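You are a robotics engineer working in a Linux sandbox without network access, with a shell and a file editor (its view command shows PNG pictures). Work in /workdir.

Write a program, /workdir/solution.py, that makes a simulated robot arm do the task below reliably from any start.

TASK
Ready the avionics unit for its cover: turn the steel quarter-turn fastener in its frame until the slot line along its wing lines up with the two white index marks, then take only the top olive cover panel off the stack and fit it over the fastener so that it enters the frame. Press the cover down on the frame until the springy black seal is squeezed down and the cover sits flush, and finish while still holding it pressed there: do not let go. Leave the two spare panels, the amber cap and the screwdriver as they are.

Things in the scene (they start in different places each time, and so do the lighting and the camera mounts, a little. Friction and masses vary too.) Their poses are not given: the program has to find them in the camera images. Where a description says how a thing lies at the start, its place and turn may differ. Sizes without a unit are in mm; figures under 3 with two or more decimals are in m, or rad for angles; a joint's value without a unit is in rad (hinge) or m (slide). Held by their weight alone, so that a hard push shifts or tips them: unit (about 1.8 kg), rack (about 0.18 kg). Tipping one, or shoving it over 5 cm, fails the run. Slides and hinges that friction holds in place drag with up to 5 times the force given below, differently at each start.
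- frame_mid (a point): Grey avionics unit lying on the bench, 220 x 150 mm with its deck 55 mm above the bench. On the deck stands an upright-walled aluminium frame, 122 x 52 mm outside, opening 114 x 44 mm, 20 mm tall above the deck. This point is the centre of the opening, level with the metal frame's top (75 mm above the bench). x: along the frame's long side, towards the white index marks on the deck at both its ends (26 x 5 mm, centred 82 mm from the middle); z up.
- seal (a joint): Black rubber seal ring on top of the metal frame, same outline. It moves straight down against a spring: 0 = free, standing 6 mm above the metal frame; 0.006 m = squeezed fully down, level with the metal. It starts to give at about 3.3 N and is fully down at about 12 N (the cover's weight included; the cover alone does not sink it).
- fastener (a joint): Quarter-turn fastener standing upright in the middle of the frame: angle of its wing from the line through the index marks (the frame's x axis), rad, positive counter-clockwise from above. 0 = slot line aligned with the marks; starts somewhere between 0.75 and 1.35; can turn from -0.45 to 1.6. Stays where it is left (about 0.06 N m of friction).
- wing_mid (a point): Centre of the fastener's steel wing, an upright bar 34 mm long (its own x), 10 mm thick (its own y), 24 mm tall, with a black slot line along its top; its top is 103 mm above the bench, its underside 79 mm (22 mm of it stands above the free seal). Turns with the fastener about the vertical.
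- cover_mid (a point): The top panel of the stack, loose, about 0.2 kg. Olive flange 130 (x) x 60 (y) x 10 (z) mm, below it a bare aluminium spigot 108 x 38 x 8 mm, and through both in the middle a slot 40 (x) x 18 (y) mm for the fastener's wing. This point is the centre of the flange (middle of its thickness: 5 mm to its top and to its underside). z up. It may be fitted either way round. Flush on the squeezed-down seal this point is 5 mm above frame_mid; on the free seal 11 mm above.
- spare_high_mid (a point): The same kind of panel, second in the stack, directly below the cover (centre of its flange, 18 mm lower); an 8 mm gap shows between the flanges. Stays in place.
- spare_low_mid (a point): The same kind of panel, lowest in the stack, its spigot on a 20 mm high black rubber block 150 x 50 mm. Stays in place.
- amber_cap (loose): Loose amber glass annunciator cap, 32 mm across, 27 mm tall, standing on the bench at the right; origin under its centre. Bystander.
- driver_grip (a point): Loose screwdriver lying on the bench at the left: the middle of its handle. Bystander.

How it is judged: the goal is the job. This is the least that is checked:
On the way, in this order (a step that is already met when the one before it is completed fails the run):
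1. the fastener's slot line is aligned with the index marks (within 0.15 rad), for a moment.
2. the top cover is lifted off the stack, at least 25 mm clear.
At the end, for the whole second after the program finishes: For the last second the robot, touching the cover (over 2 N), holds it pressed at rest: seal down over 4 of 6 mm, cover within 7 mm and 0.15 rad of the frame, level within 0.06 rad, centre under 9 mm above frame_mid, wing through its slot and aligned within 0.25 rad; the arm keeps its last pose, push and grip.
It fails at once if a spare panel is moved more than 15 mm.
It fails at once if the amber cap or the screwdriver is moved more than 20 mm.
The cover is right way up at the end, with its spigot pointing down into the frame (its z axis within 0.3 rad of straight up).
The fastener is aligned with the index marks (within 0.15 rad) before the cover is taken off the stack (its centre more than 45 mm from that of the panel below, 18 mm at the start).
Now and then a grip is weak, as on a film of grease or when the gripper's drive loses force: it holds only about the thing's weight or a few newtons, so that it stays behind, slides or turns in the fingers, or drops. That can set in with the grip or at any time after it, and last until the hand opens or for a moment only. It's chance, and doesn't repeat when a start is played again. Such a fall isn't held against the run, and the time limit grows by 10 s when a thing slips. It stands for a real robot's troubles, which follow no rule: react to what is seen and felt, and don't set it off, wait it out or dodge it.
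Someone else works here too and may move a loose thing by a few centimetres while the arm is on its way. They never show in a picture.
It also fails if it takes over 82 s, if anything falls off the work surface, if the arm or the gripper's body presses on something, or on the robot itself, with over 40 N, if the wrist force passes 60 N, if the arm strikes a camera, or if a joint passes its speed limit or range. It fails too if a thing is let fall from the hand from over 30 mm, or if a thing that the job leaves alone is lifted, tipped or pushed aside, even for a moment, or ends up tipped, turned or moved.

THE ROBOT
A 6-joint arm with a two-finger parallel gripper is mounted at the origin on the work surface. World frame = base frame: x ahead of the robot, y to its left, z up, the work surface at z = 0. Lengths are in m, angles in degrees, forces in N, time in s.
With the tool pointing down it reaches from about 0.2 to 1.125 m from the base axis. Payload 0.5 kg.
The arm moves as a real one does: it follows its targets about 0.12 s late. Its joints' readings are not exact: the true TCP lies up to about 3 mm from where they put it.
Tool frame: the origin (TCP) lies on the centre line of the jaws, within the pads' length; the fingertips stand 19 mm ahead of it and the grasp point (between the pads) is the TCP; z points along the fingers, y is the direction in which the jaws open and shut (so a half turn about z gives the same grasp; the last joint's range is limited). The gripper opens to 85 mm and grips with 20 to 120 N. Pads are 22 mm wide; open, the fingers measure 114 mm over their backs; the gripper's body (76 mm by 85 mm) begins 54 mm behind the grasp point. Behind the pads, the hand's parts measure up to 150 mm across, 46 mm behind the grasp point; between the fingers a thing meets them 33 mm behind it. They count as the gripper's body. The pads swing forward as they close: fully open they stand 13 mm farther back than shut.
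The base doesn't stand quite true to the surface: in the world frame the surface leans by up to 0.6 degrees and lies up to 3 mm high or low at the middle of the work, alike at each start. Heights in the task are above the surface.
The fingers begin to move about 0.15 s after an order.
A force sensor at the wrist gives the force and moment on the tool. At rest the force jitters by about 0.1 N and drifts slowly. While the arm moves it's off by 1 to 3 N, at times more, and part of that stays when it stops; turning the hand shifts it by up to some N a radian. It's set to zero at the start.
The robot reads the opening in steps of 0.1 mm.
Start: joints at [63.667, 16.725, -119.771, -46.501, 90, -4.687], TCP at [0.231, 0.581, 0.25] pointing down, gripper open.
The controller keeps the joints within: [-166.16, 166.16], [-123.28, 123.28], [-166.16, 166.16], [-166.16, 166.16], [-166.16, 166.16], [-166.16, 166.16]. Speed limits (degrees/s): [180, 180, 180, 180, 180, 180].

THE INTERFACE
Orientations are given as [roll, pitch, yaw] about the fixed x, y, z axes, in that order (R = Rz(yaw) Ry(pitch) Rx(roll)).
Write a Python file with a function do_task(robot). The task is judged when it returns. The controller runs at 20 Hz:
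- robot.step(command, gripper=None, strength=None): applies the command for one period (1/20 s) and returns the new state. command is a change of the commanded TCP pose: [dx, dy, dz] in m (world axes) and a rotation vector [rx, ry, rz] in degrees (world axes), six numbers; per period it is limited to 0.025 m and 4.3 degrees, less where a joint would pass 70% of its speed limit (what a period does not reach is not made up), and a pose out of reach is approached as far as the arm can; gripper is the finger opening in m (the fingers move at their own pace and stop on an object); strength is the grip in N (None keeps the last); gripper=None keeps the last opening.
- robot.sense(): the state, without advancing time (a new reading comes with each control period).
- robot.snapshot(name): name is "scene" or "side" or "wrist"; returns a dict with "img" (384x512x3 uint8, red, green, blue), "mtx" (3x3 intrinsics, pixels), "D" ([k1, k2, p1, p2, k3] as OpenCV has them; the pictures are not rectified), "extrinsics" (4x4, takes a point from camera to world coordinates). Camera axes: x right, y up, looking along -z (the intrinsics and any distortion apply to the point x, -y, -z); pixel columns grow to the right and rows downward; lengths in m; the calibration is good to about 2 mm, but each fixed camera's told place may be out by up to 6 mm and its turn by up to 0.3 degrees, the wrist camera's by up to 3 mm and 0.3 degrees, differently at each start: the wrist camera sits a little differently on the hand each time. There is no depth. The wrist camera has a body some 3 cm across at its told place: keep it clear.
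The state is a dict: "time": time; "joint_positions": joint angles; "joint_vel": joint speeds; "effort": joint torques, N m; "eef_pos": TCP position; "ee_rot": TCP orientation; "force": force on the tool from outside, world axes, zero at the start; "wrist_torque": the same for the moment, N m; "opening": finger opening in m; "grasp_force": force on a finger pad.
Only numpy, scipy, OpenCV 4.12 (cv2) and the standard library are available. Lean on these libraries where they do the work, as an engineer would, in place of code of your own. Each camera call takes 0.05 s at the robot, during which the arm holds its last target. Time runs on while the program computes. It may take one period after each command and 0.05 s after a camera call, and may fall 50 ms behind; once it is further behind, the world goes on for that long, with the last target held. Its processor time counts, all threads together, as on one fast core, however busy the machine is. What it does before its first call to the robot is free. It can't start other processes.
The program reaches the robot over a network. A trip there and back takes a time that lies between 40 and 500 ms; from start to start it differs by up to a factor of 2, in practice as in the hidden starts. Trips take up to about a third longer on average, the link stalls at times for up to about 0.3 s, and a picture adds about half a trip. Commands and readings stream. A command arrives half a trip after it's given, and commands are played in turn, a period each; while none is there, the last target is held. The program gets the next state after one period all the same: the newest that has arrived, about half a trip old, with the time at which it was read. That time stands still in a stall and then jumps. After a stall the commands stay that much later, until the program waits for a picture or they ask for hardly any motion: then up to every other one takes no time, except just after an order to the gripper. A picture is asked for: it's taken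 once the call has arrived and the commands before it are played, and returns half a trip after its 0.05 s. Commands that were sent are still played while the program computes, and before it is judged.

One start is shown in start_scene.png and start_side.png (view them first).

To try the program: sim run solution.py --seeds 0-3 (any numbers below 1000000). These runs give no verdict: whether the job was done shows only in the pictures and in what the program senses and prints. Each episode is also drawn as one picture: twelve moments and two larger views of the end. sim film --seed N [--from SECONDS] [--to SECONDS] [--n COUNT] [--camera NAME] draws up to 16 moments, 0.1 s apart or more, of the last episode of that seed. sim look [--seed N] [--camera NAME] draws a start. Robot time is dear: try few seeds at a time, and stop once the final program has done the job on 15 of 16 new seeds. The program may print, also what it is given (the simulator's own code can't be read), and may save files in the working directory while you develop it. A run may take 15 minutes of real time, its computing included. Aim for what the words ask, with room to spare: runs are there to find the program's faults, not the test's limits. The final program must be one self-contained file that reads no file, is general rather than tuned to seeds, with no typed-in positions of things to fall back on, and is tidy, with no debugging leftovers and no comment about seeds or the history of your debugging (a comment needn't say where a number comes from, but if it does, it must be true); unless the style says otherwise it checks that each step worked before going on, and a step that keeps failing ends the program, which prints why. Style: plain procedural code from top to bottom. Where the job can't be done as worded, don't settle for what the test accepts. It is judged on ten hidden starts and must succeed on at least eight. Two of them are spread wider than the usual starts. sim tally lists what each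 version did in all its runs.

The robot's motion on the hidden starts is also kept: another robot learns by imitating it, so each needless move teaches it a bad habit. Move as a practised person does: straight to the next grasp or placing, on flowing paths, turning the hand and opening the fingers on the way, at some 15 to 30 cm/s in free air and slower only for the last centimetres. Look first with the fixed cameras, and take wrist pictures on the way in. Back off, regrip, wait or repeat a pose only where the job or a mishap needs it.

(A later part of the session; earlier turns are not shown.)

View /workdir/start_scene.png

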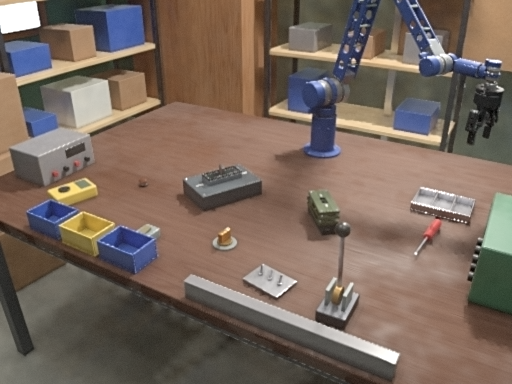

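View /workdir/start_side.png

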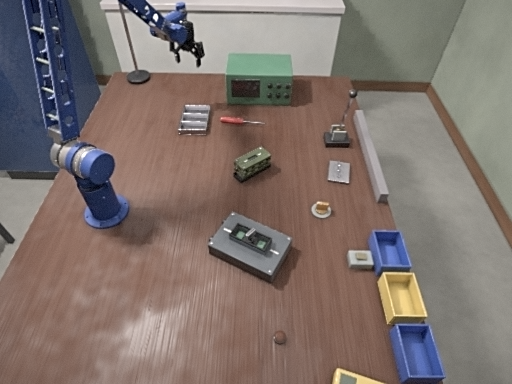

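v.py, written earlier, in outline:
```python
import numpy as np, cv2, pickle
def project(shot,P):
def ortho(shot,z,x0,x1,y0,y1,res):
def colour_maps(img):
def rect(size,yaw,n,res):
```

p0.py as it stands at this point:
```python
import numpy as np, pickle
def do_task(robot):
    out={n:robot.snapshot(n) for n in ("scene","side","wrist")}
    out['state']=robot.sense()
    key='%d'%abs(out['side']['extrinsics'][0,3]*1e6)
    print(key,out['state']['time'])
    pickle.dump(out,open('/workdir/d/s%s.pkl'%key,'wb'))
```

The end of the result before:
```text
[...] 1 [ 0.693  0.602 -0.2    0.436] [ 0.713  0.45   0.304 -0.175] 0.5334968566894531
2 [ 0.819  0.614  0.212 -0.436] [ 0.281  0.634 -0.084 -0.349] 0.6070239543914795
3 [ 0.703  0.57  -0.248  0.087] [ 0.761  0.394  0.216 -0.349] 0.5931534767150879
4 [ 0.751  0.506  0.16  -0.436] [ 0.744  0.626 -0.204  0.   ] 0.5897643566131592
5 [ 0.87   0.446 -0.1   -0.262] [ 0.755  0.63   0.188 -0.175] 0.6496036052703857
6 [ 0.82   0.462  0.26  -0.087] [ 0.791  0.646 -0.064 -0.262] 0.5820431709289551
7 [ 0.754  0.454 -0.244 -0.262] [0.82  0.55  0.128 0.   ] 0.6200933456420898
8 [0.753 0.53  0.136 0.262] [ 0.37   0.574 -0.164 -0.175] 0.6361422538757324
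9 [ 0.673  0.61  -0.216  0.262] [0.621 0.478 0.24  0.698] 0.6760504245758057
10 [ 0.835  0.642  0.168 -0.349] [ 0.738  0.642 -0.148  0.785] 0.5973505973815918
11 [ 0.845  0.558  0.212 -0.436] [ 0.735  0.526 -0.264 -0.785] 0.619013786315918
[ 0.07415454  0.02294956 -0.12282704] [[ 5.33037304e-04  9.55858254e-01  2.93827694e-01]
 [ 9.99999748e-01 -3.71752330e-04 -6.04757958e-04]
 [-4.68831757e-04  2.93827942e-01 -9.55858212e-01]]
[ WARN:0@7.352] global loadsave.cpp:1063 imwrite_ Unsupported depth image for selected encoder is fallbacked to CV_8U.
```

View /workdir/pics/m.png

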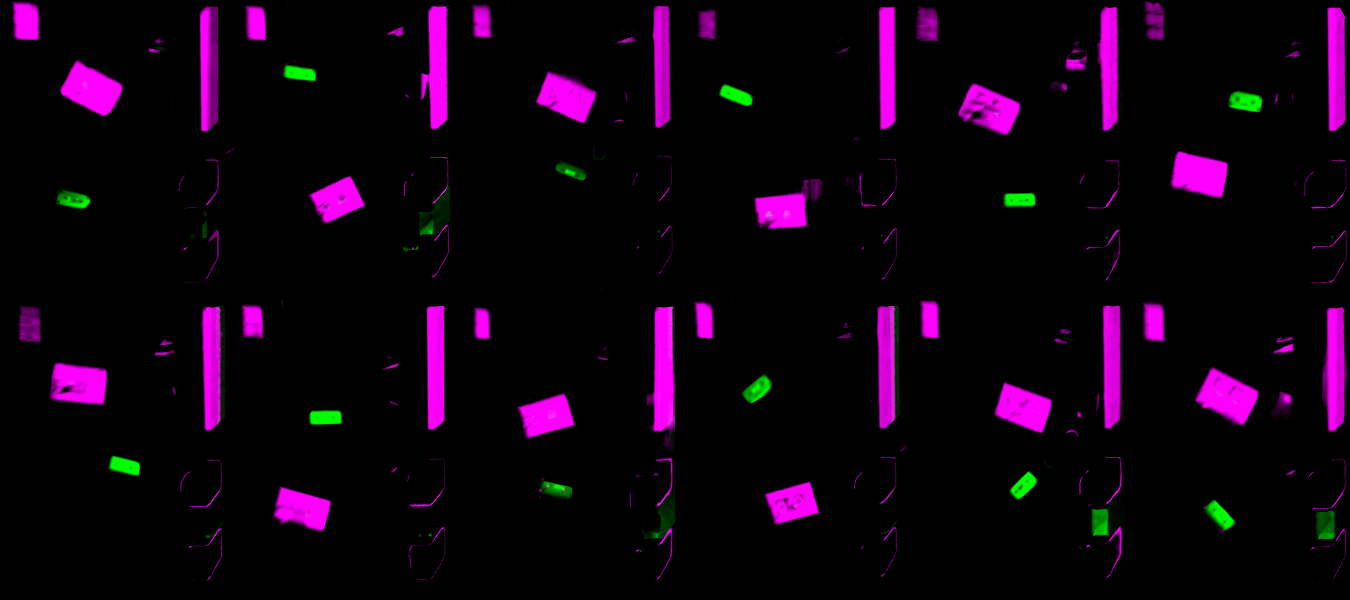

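```bash
cd /workdir; cat v.py > p1.py; cat >> p1.py <<'E'
from scipy.spatial.transform import Rotation as R
def do_task(robot):
    sh=[robot.snapshot(n) for n in ('side','scene')]
    u=coarse(sh,0,(.22,.15),.055);c=coarse(sh,1,(.13,.06),.074)
    s=robot.sense(); cmd=np.array([*s['eef_pos'],np.radians(s['ee_rot'][2])]); log=[]; pics=[]
    def go(p,g=None,wait=0):
        d=np.array(p)-cmd; n=int(max(np.linalg.norm(d[:3])/.2,abs(d[3])/.9,.4)*20)+1
        a=cmd.copy()
        for i in range(1,n+1+wait):
            t=min(i/n,1); q=a+d*(t*t*(3-2*t)); e=q-cmd; cmd[:]=q
            log.append((cmd.copy(),robot.step([*e[:3],0,0,np.degrees(e[3])],g)))
    def pic(tag):
        p=robot.snapshot('wrist'); p['state']=robot.sense(); p['tag']=tag; p['cmd']=cmd.copy(); pics.append(p)
    go([u[1],u[2],.19,u[3]+1.05],.04); pic('u0'); pic('u0'); 
    go([u[1],u[2],.14,u[3]+1.05],.04,4); pic('u1')
    go([u[1],u[2],.16,u[3]],.04,4); pic('u2')
    go([c[1],c[2],.16,c[3]],.085,4); pic('c0')
    go([c[1],c[2],.11,c[3]],.085,4); pic('c1')
    key='%d'%abs(sh[0]['extrinsics'][0,3]*1e6); print(key,u,c)
    pickle.dump(dict(u=u,c=c,log=log,pics=pics),open('/workdir/d/s%s.pkl'%key,'wb'))
E
cat > ren.py <<'E'
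import re,os,sys
t=open(sys.argv[1]).read()
for blk in re.split(r'(?=seed \d+:)',t):
    m=re.match(r'seed (\d+):',blk); k=re.search(r'\n\s+(?:KEY )?(\d{6})\b',blk)
    if m and k and os.path.exists(f'/workdir/d/s{k[1]}.pkl'): os.rename(f'/workdir/d/s{k[1]}.pkl',f'/workdir/d/{sys.argv[2]}{m[1]}.pkl')
E
sim run p1.py --seeds 0-3 | tee log1; python3 ren.py log1 hov; python3 - <<'E'
from v import *
rows=[]
for s in range(4):
    d=pickle.load(open(f'/workdir/d/hov{s}.pkl','rb'))
    rows.append(np.hstack([d['pics'][i]['img'][:,:,::-1] for i in (0,2,3,4,5)]))
cv2.imwrite('pics/m.png',np.vstack(rows))
E
```

View /workdir/pics/m.png

```text
seed 0: ran (11.47 s, 0.23 s of it while the program computed)
  peaks (forces smoothed over 0.04 s; joint_speed as a share of its limit): {'wrist_N': 0.95, 'joint_speed': 0.4}
  printed:
    520092 (0.8825049996376038, np.float64(0.5140000000000003), np.float64(0.24000000000000077), np.float64(-0.5235987755982988)) (0.5470718145370483, np.float64(0.4420000000000003), np.float64(-0.20399999999999963), np.float64(-0.17453292519943295))
seed 1: ran (13.83 s, 0.29 s of it while the program computed)
  peaks (forces smoothed over 0.04 s; joint_speed as a share of its limit): {'wrist_N': 1.03, 'joint_speed': 0.4}
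  printed:
    519676 (0.6934889554977417, np.float64(0.5940000000000004), np.float64(-0.20399999999999963), np.float64(0.4363323129985824)) (0.7113490104675293, np.float64(0.4500000000000003), np.float64(0.3040000000000008), np.float64(-0.17453292519943295))
seed 2: ran (11.57 s, 0.27 s of it while the program computed)
  peaks (forces smoothed over 0.04 s; joint_speed as a share of its limit): {'wrist_N': 1.04, 'joint_speed': 0.39}; upsets: ['unit was moved 19 mm at 3.4 s']
  printed:
    515974 (0.8185692429542542, np.float64(0.6140000000000004), np.float64(0.21200000000000074), np.float64(-0.4363323129985824)) (0.28096187114715576, np.float64(0.6340000000000005), np.float64(-0.08399999999999952), np.float64(-0.3490658503988659))
seed 3: ran (13.22 s, 0.28 s of it while the program computed)
  peaks (forces smoothed over 0.04 s; joint_speed as a share of its limit): {'wrist_N': 1.0, 'joint_speed': 0.4}; upsets: ['unit was moved 25 mm at 3.9 s']
  printed:
    499640 (0.7037908434867859, np.float64(0.5700000000000004), np.float64(-0.24799999999999967), np.float64(0.08726646259971647)) (0.7625467777252197, np.float64(0.39400000000000024), np.float64(0.21600000000000075), np.float64(-0.3490658503988659))
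seed 0 drawn, picture: /workdir/pics/film_18_0.png
seed 1 drawn, picture: /workdir/pics/film_18_1.png
seed 2 drawn, picture: /workdir/pics/film_18_2.png
seed 3 drawn, picture: /workdir/pics/film_18_3.png
4 run
```

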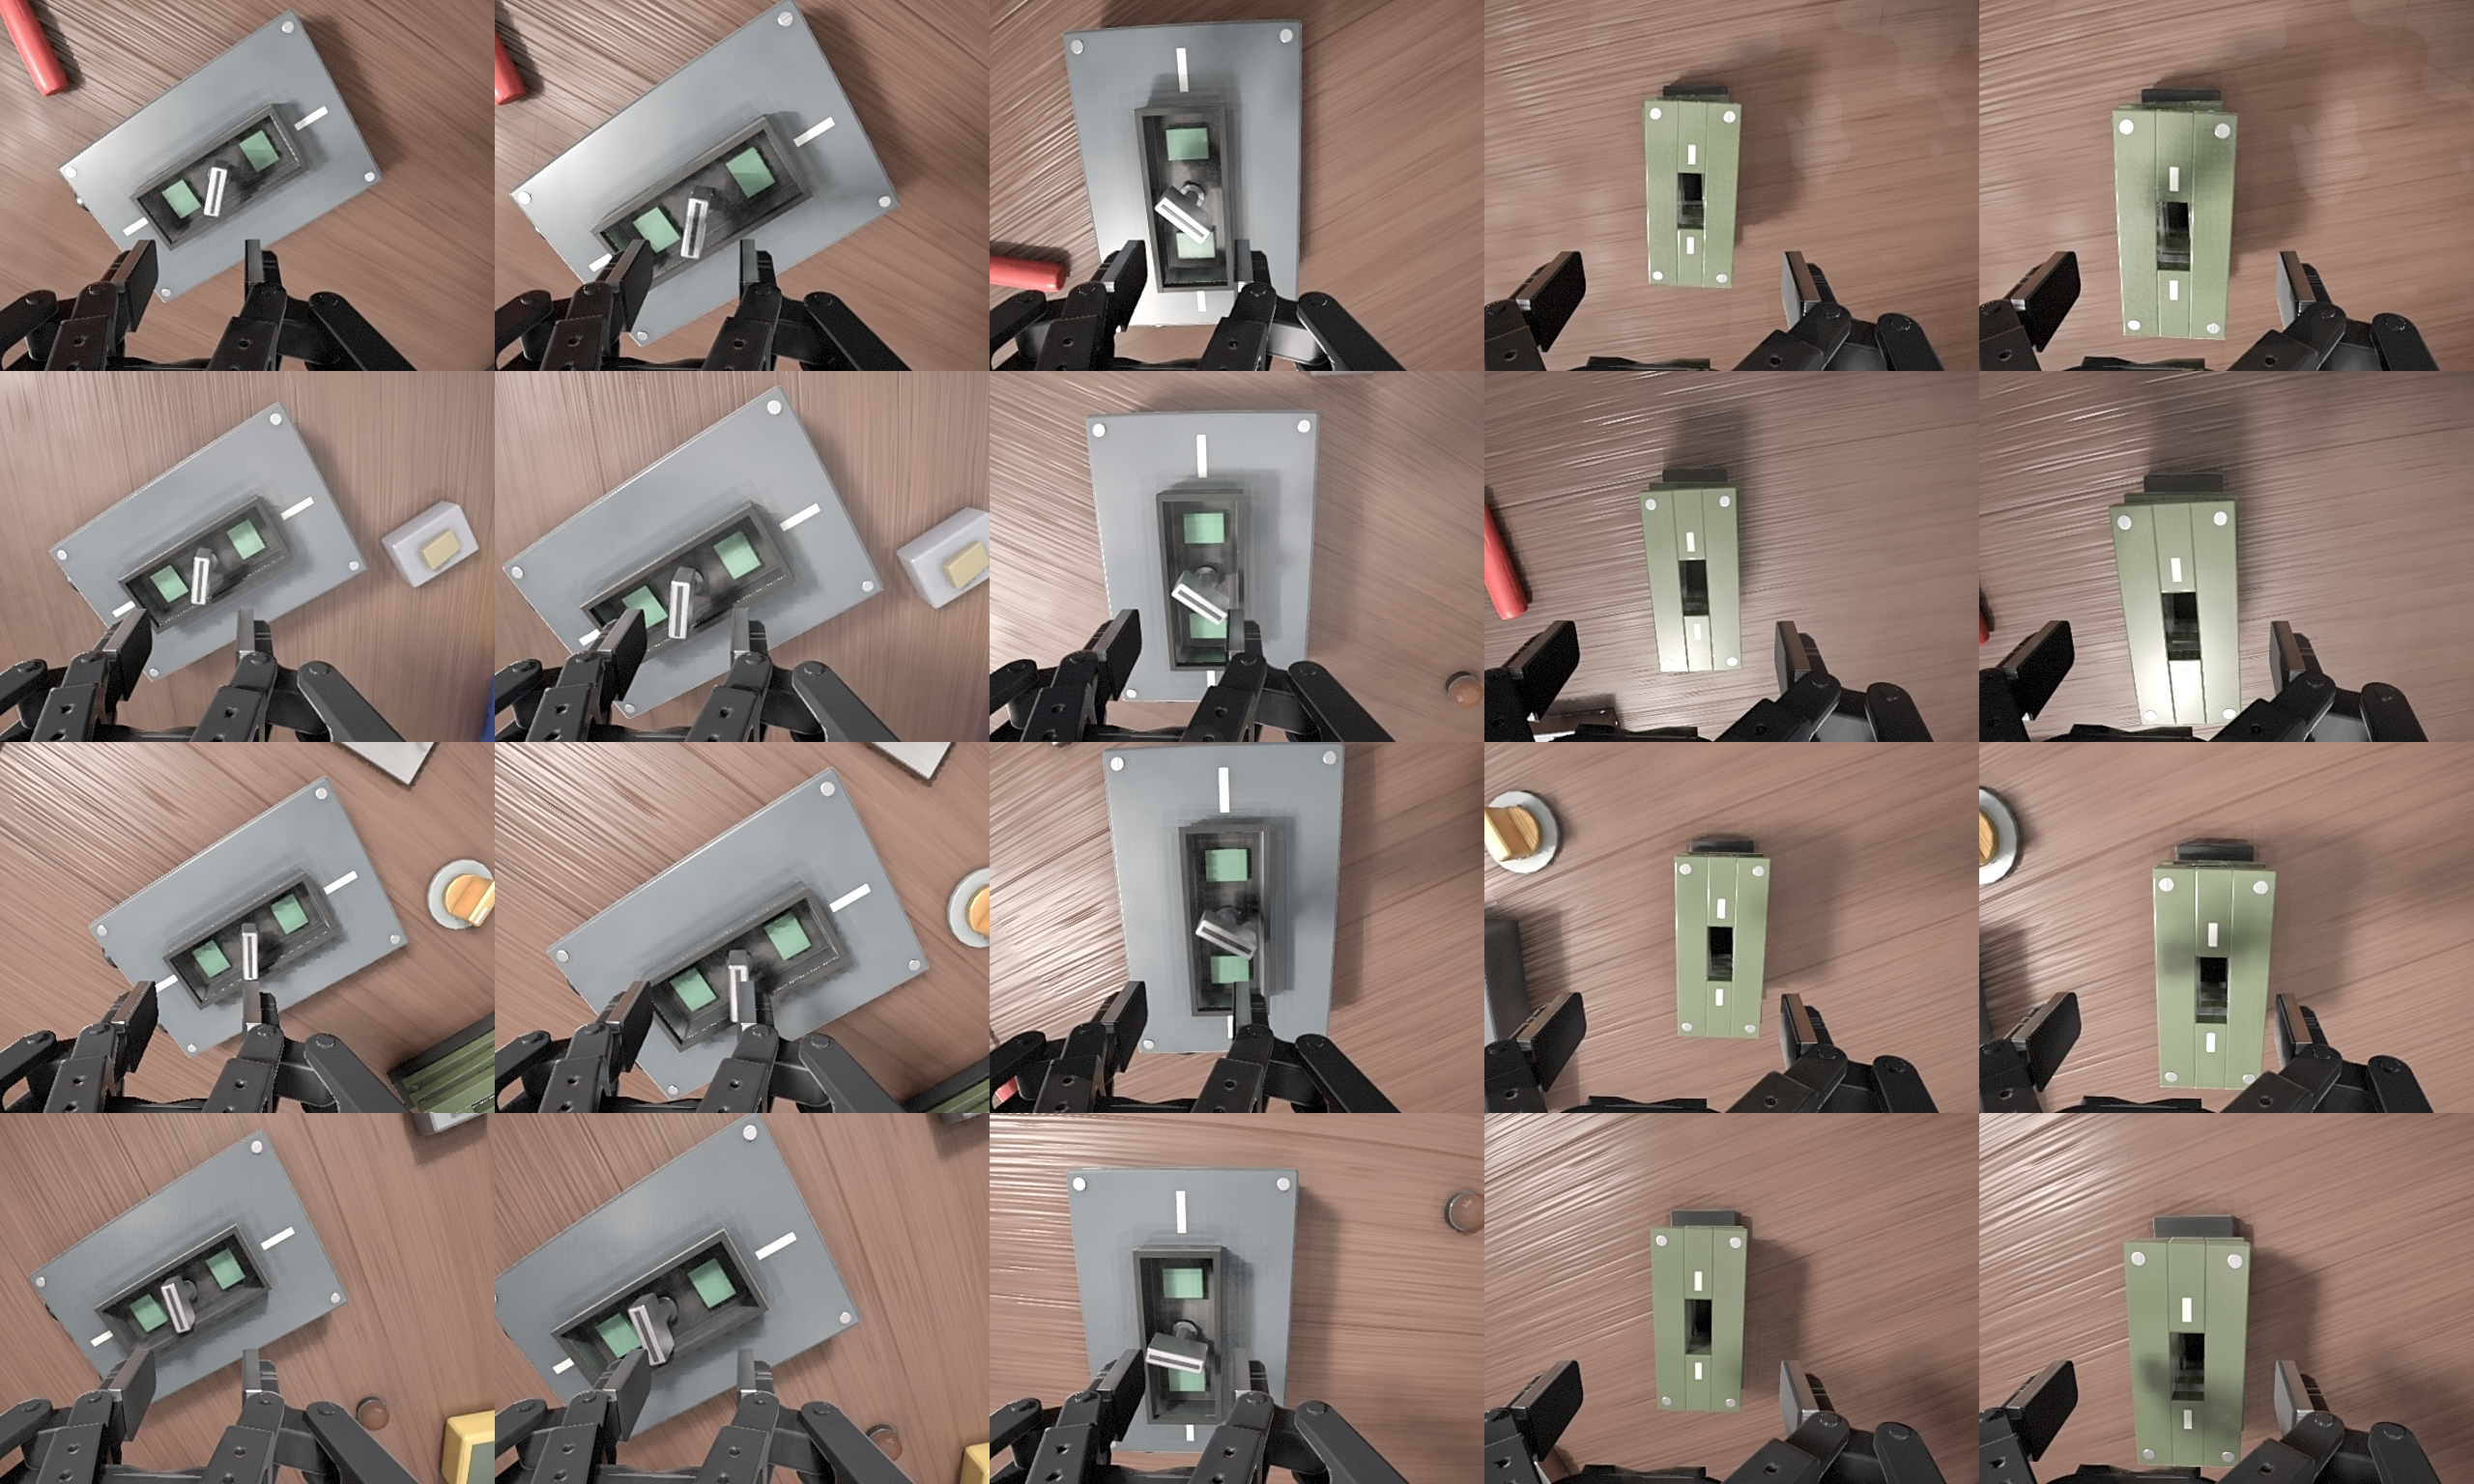

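```bash
cd /workdir; python3 - <<'E'
from v import *
np.set_printoptions(precision=2,suppress=True,linewidth=200)
d=pickle.load(open(f'/workdir/d/hov1.pkl','rb'))
for c,s in d['log'][::4]: print('%.2f'%s['time'],c[:3]*1e3,(s['eef_pos']-c[:3])*1e3,s['ee_rot'],np.degrees(c[3]).round(1),s['force'],s['wrist_torque'],round(s['opening'],4))
from scipy.spatial.transform import Rotation as R
for p in d['pics']:
    st=p['state'];Rm=R.from_euler('xyz',st['ee_rot'],degrees=True).as_matrix();E=p['extrinsics']
    print(p['tag'],st['time'],Rm.T@(E[:3,3]-st['eef_pos'])*1e3,(st['eef_pos']-p['cmd'][:3])*1e3,st['ee_rot'])
ims=[]
for s,i,k,z in ((3,3,'u',.055),(1,3,'u',.055),(3,4,'c',.074)):
    d=pickle.load(open(f'/workdir/d/hov{s}.pkl','rb'));p=d['pics'][i]
    ims.append(cv2.resize(p['img'][:,50:350,::-1],None,fx=2.6,fy=2.6,interpolation=cv2.INTER_CUBIC))
cv2.imwrite('pics/m.png',np.hstack(ims))
E
```

View /workdir/pics/m.png

```text
0.83 [230.34 579.93 249.12] [-0.17  0.31  0.02] [-179.99    0.15   68.36] 68.4 [-0.07  0.09  0.04] [ 0. -0.  0.] 0.0853
1.03 [233.66 572.76 248.58] [-3.47  7.46  0.54] [-179.99    0.15   68.35] 68.5 [-0.07  0.01  0.  ] [-0.   -0.01  0.  ] 0.0853
1.23 [241.07 556.8  247.38] [-9.73 21.43  2.47] [-179.99    0.06   68.59] 68.9 [-0.35  0.85  0.29] [ 0.03  0.   -0.  ] 0.0674
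1.43 [252.13 532.94 245.58] [-15.02  32.84   3.57] [-180.      0.01   68.81] 69.4 [ 1.7   1.62 -1.24] [0.01 0.01 0.01] 0.0403
1.63 [266.44 502.11 243.25] [-19.14  42.48   4.35] [-180.      0.     69.18] 70.0 [-0.83  1.3  -0.94] [0.01 0.02 0.01] 0.04
1.83 [283.55 465.22 240.47] [-22.97  51.11   5.06] [180.    -0.01  69.75] 70.8 [0.13 1.03 2.14] [0.   0.01 0.  ] 0.04
2.03 [303.05 423.18 237.3 ] [-26.48  58.77   5.7 ] [180.    -0.01  70.48] 71.7 [-0.16  1.2  -0.06] [ 0.  0. -0.] 0.04
2.23 [324.51 376.92 233.81] [-29.52  65.18   6.23] [179.99  -0.01  71.35] 72.7 [ 2.71  1.17 -0.94] [0.01 0.   0.01] 0.04
2.42 [347.51 327.34 230.07] [-32.83  72.25   6.85] [179.99  -0.02  72.27] 73.8 [-0.29 -0.52  0.19] [0.01 0.   0.01] 0.04
2.63 [371.63 275.35 226.15] [-33.79  74.12   7.01] [179.98  -0.03  73.36] 74.9 [0.64 0.7  0.94] [0.01 0.   0.  ] 0.04
2.83 [396.43 221.88 222.12] [-36.05  78.82   7.43] [179.98  -0.03  74.41] 76.0 [-0.24 -0.12  1.06] [ 0.  0. -0.] 0.04
3.03 [421.5  167.84 218.04] [-35.68  77.86   7.39] [179.96  -0.03  75.59] 77.2 [ 0.85 -0.54 -0.44] [-0.01  0.01 -0.  ] 0.04
3.23 [446.41 114.15 213.99] [-35.67  77.75   8.93] [179.8   -0.13  76.73] 78.3 [ 1.16  1.02 -2.15] [-0.01  0.01 -0.01] 0.04
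3.42 [470.74  61.71 210.04] [-37.62  78.27  11.17] [179.55  -0.2   77.84] 79.5 [2.56 0.97 0.65] [-0.  0.  0.] 0.04
3.62 [494.06  11.44 206.25] [-39.31  75.36   9.43] [179.77  -0.06  78.95] 80.5 [ 0.8  -0.01 -2.4 ] [-0.    0.01  0.  ] 0.04
3.83 [515.94 -35.74 202.69] [-37.36  71.62   9.41] [179.76  -0.03  80.03] 81.6 [ 0.75 -0.03 -0.7 ] [-0.01  0.   -0.  ] 0.04
4.03 [535.97 -78.92 199.43] [-33.56  64.41   9.36] [179.67  -0.01  81.1 ] 82.5 [ 0.13  2.48 -1.11] [0.   0.   0.01] 0.04
4.23 [ 553.72 -117.18  196.55] [-29.68  57.72   9.67] [179.47   0.04  82.05] 83.3 [ 1.08 -0.22 -1.09] [-0.    0.01 -0.  ] 0.04
4.43 [ 568.77 -149.61  194.1 ] [-25.97  49.73   9.28] [179.48   0.08  82.9 ] 84.0 [0.49 0.01 0.81] [-0.01  0.01 -0.01] 0.04
4.63 [ 580.69 -175.3   192.16] [-21.52  40.42   8.69] [179.52   0.1   83.64] 84.5 [2.64 0.54 0.21] [-0.    0.01 -0.01] 0.04
4.83 [ 589.05 -193.32  190.81] [-14.22  29.13   5.82] [179.76   0.07  84.28] 84.9 [0.64 0.53 0.28] [-0.01 -0.01 -0.  ] 0.04
5.03 [ 593.43 -202.78  190.09] [-8.01 17.76  2.87] [179.95   0.02  84.74] 85.1 [ 0.36 -0.18  0.11] [-0.01  0.   -0.01] 0.04
5.81 [ 594.   -204.    183.69] [0.25 0.81 7.31] [-179.98   -0.01   85.17] 85.2 [0.22 0.43 0.22] [0.01 0.01 0.  ] 0.04
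6.02 [ 594.   -204.    152.96] [ 0.26  0.79 37.09] [-179.92   -0.03   85.17] 85.2 [0.01 1.06 0.45] [0.01 0.02 0.  ] 0.04
6.22 [ 594. -204.  140.] [ 3.99 -0.84 30.24] [179.65   0.12  85.16] 85.2 [0.22 1.83 1.77] [ 0.02  0.01 -0.  ] 0.04
6.72 [ 594.  -204.   140.1] [0.91 0.51 0.77] [-179.98   -0.01   85.17] 84.9 [0.4  0.17 0.27] [-0.    0.   -0.01] 0.04
6.91 [ 594.   -204.    142.24] [ 0.46  0.73 -1.69] [-179.95   -0.02   85.17] 78.4 [0.58 0.61 0.  ] [ 0.  0. -0.] 0.04
7.10 [ 594.   -204.    146.33] [ 0.4   0.71 -5.79] [-179.94   -0.02   82.04] 66.1 [-0.14  0.83  0.42] [0.   0.01 0.  ] 0.04
7.32 [ 594.   -204.    151.25] [ -0.51   1.1  -10.77] [-179.68   -0.02   71.23] 51.3 [-0.43 -0.94 -0.09] [ 0.  0. -0.] 0.04
7.52 [ 594.   -204.    155.89] [ -1.65   1.62 -11.86] [-179.54    0.07   57.21] 37.4 [-0.59 -0.22  0.46] [ 0.   -0.01 -0.  ] 0.04
7.72 [ 594.   -204.    159.14] [ -2.88   2.13 -11.16] [-179.46    0.24   42.72] 27.6 [-0.35 -0.35  0.58] [ 0.01 -0.01  0.01] 0.04
7.92 [ 594. -204.  160.] [-3.88  2.59 -8.81] [-179.43    0.4    31.11] 25.0 [-1.98 -0.9   0.71] [-0.01  0.    0.  ] 0.04
8.41 [ 593.85 -203.46  160.  ] [-0.38  0.59 -0.77] [-179.88    0.11   25.03] 25.0 [-0.83 -0.23  0.23] [-0.01 -0.    0.  ] 0.04
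8.60 [ 590.4  -191.29  160.  ] [  3.7  -11.88   0.87] [-179.99    0.01   24.99] 24.1 [-1.49  0.19 -0.19] [-0.    0.01  0.  ] 0.04
8.80 [ 582.95 -165.03  160.  ] [ 11.3  -36.42   3.02] [179.88  -0.11  24.22] 22.3 [-0.69 -1.3   0.06] [-0.04 -0.01 -0.  ] 0.0593
9.01 [ 572.26 -127.3   160.  ] [ 14.87 -51.22   2.12] [179.95  -0.05  22.79] 19.7 [-1.91 -0.67 -1.61] [-0.01  0.01 -0.  ] 0.0848
9.21 [559.06 -80.73 160.  ] [ 18.73 -63.68   2.  ] [179.97  -0.04  20.53] 16.5 [-0.64 -0.39  1.62] [-0.02  0.01 -0.01] 0.085
9.41 [544.09 -27.94 160.  ] [ 21.62 -73.     2.  ] [179.97  -0.04  17.55] 12.9 [-1.84  0.53 -1.73] [-0.01  0.    0.  ] 0.085
9.60 [528.11  28.46 160.  ] [ 24.1  -80.93   2.06] [179.98  -0.05  14.21] 9.0 [-2.39  0.99  0.94] [-0.01  0.01 -0.  ] 0.085
9.81 [511.84  85.84 160.  ] [ 24.96 -83.1    2.11] [179.98  -0.06  10.4 ] 5.0 [ 0.16 -1.63  2.39] [-0.01  0.01 -0.  ] 0.085
10.01 [496.04 141.58 160.  ] [ 24.69 -81.57   2.11] [179.99  -0.06   6.49] 1.2 [-1.23  0.21  0.44] [-0.    0.02 -0.01] 0.085
10.21 [481.45 193.06 160.  ] [ 23.32 -76.19   2.14] [-179.99   -0.07    2.6 ] -2.4 [-1.25 -1.02  2.24] [ 0.    0.02 -0.02] 0.085
10.41 [468.8  237.67 160.  ] [ 19.94 -67.25   2.16] [-179.98   -0.07   -1.06] -5.4 [-1.51 -0.75 -0.51] [ 0.02  0.01 -0.02] 0.085
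10.61 [458.85 272.77 160.  ] [ 14.14 -55.18   3.84] [-179.88   -0.28   -4.32] -7.8 [-0.54 -0.32 -0.9 ] [ 0.01  0.02 -0.02] 0.085
10.80 [452.34 295.76 160.  ] [ 10.33 -39.94   6.27] [-179.71   -0.49   -6.9 ] -9.4 [-3.43  2.13 -0.61] [ 0.02  0.02 -0.01] 0.085
11.00 [450. 304. 160.] [  4.4  -19.09   6.52] [-179.66   -0.48   -8.86] -10.0 [-2.24 -0.74  0.45] [ 0.02  0.03 -0.01] 0.085
11.21 [450. 304. 160.] [ 0.36 -2.54  5.17] [-179.73   -0.33   -9.88] -10.0 [-2.35  0.35  0.51] [ 0.02  0.03 -0.02] 0.085
11.70 [450.   304.   139.15] [ 0.35  0.53 21.94] [180.     0.   -10.02] -10.0 [-2.09 -0.01 -0.16] [-0.01  0.01 -0.01] 0.085
11.91 [450.   304.   111.71] [ 3.23  2.33 41.79] [-179.79   -0.26  -10.  ] -10.0 [-2.36  0.96  2.31] [ 0.02 -0.01 -0.01] 0.085
12.11 [450. 304. 110.] [ 3.72  2.58 13.58] [-179.86   -0.18  -10.  ] -10.0 [-1.54  0.85 -2.07] [ 0.    0.02 -0.01] 0.085
u0 5.4417 [  75.66   22.11 -122.89] [0.27 0.82 1.02] [-179.99   -0.     85.16]
u0 5.7167 [  74.15   22.96 -122.83] [0.24 0.8  1.  ] [-179.98   -0.01   85.17]
u1 6.6583 [  74.06   23.27 -122.99] [1.12 0.4  1.  ] [-180.     -0.     85.17]
u2 8.3417 [  73.56   22.15 -120.03] [-1.04  1.36 -1.89] [-179.8     0.17   25.04]
c0 11.5083 [  73.88   23.25 -123.97] [0.25 0.32 1.56] [-179.97   -0.04  -10.04]
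c1 12.4583 [  74.73   22.52 -123.1 ] [1.15 1.2  0.98] [-180.   -0.  -10.]
```

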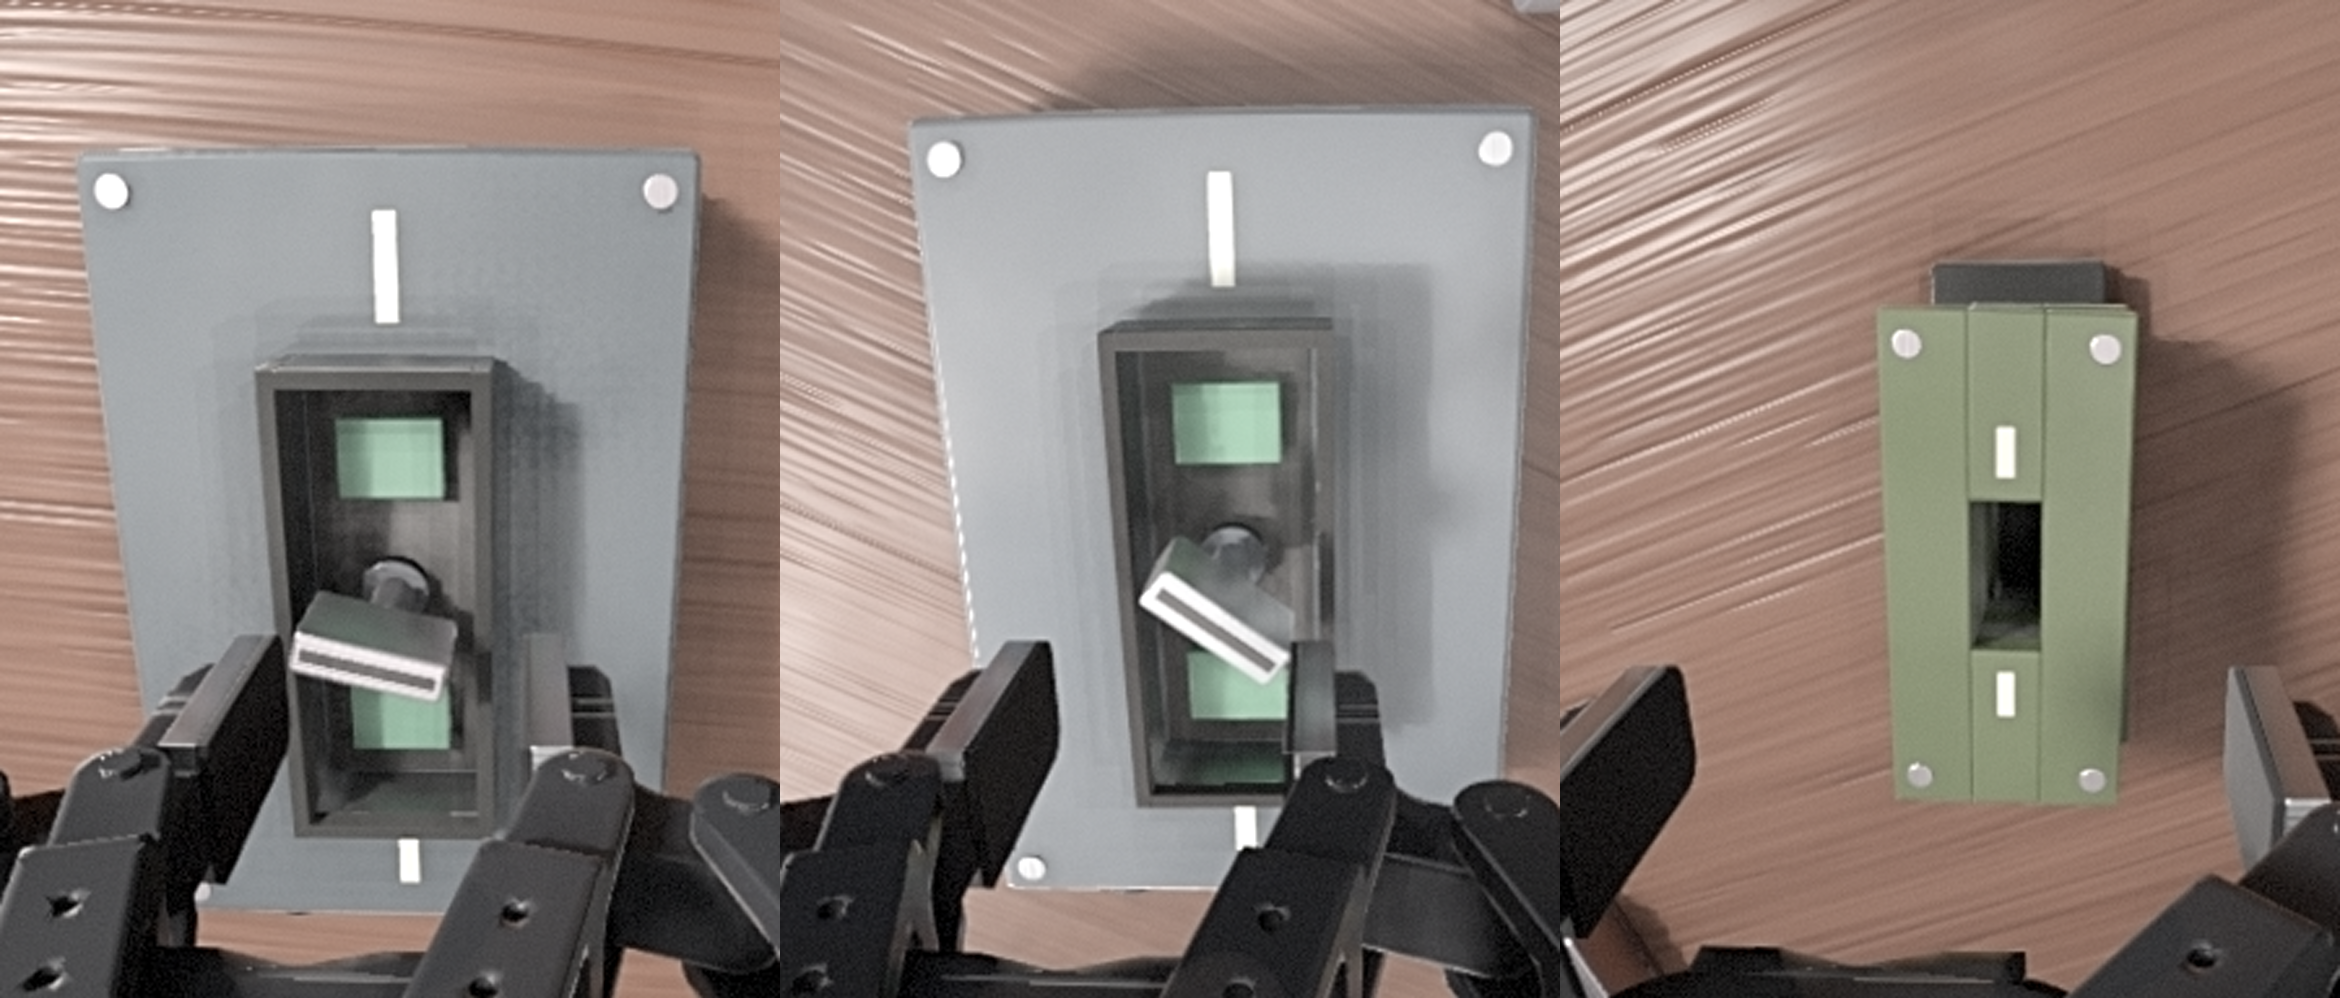

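```bash
cd /workdir; cat > f.py <<'E'
from v import *
from scipy.optimize import least_squares
from scipy.spatial.transform import Rotation as R
def pose(p,rv=(0,0,0)):
    T=np.eye(4); T[:3,:3]=R.from_rotvec(rv).as_matrix(); T[:3,3]=p; return T
def apply(T,P): return P@T[:3,:3].T+T[:3,3]
def rect_edges(cx,cy,l,w,z,step):
    out=[]
    for sx in (-1,1):
        for t in np.linspace(-1,1,max(2,int(w/step))+2)[1:-1]: out.append([cx+sx*l/2,cy+t*w/2,z,sx,0,0])
        for t in np.linspace(-1,1,max(2,int(l/step))+2)[1:-1]: out.append([cx+t*l/2,cy+sx*w/2,z,0,sx,0])
    return np.array(out)
def fit(shot,T,E,reaches=(.008,.004,.002,.0015)):
    f=np.log(shot['img'].astype('f4')+15); ch=cv2.GaussianBlur(f[...,1]-f[...,0],(0,0),.8)
    for r in reaches:
        s=np.linspace(-r,r,25); P=E[:,None,:3]+E[:,None,3:6]*s[None,:,None]
        uv=project(shot,apply(T,P)).astype('f4'); pr=cv2.remap(ch,uv,None,cv2.INTER_LINEAR)
        g=pr[:,:-2]-pr[:,2:]; k=g.argmax(1); ok=(g.max(1)>.005)&(uv[:,12,1]<250)&(uv[:,12,1]>5)|(abs(uv[:,12,0]-195)<60)&(uv[:,12,1]<350)&(uv[:,12,1]>5)
        i=np.arange(len(E)); tg=uv[i,k+1][ok]; n=(uv[:,-1]-uv[:,0])[ok]; 
        tang=project(shot,apply(T,E[ok,:3]+np.cross(E[ok,3:6],[0,0,.001])))-uv[ok,12]; n=tang[:,::-1]*[1,-1]; n/=np.linalg.norm(n,axis=1)[:,None]
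        res=lambda x:((project(shot,apply(T@pose(x[:3],[0,0,x[3]]),E[ok,:3]))-tg)*n).sum(1)
        x=least_squares(res,np.zeros(4),loss='cauchy',f_scale=r*500,x_scale=.001).x; T=T@pose(x[:3],[0,0,x[3]])
    return T
def flat(shot,T,l,w,res=.00025,z=0):
    X,Y=np.meshgrid(np.arange(-l/2,l/2,res),np.arange(w/2,-w/2,-res))
    return cv2.remap(shot['img'],project(shot,apply(T,np.stack([X,Y,X*0+z],-1))).astype('f4'),None,cv2.INTER_CUBIC)
if __name__=='__main__':
  U=[];C=[]
  for s in range(4):
    d=pickle.load(open(f'/workdir/d/hov{s}.pkl','rb'))
    T=pose([*d['u'][1:3],.055],[0,0,d['u'][3]])
    for i in (1,2,3):
        T=fit(d['pics'][i],T,rect_edges(0,0,.22,.15,0,.004),(.03,.015,.008,.004,.002,.0015)); print(s,'u',i,np.round(T[:3,3]*1e3,1),np.degrees(np.arctan2(T[1,0],T[0,0])).round(2))
        if i==1: U.append(flat(d['pics'][i],T,.24,.17))
    T=pose([*d['c'][1:3],.074],[0,0,d['c'][3]])
    for i in (4,5):
        T=fit(d['pics'][i],T,rect_edges(0,0,.13,.06,0,.003),(.015,.008,.004,.002,.0015)); print(s,'c',i,np.round(T[:3,3]*1e3,1),np.degrees(np.arctan2(T[1,0],T[0,0])).round(2))
        if i==4: C.append(flat(d['pics'][i],T,.15,.085,.000125))
  cv2.imwrite('pics/m.png',np.vstack([np.hstack([U[i],C[i]]) for i in (1,2,3)])[:,:,::-1])
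E
python3 f.py
```

View /workdir/pics/m.png

```text
0 u 1 [515.7 244.   52.3] -27.48
0 u 2 [515.6 243.9  52.2] -27.52
0 u 3 [514.4 246.2  52.1] -27.55
0 c 4 [ 442.8 -199.7   73.6] -12.49
0 c 5 [ 440.8 -199.    70.4] -12.88
1 u 1 [ 583.2 -209.2   48.4] 25.87
1 u 2 [ 583.3 -209.2   48.1] 25.9
1 u 3 [ 582.4 -207.3   47.9] 26.05
1 c 4 [442.4 306.6  77.7] -7.54
1 c 5 [452.3 306.3  73.5] -7.8
2 u 1 [616.7 188.5  50.6] -23.42
2 u 2 [616.5 188.8  50.3] -23.42
2 u 3 [614.2 191.2  49.7] -23.35
2 c 4 [629.3 -98.4  70. ] -21.72
2 c 5 [630.3 -98.5  69.2] -21.76
3 u 1 [ 547.2 -233.    48.4] 4.75
3 u 2 [ 547.4 -233.    48. ] 4.75
3 u 3 [ 546.3 -232.8   48.1] 4.71
3 c 4 [385.  218.8  75.1] -21.55
3 c 5 [396.2 214.6  73.8] -21.66
```

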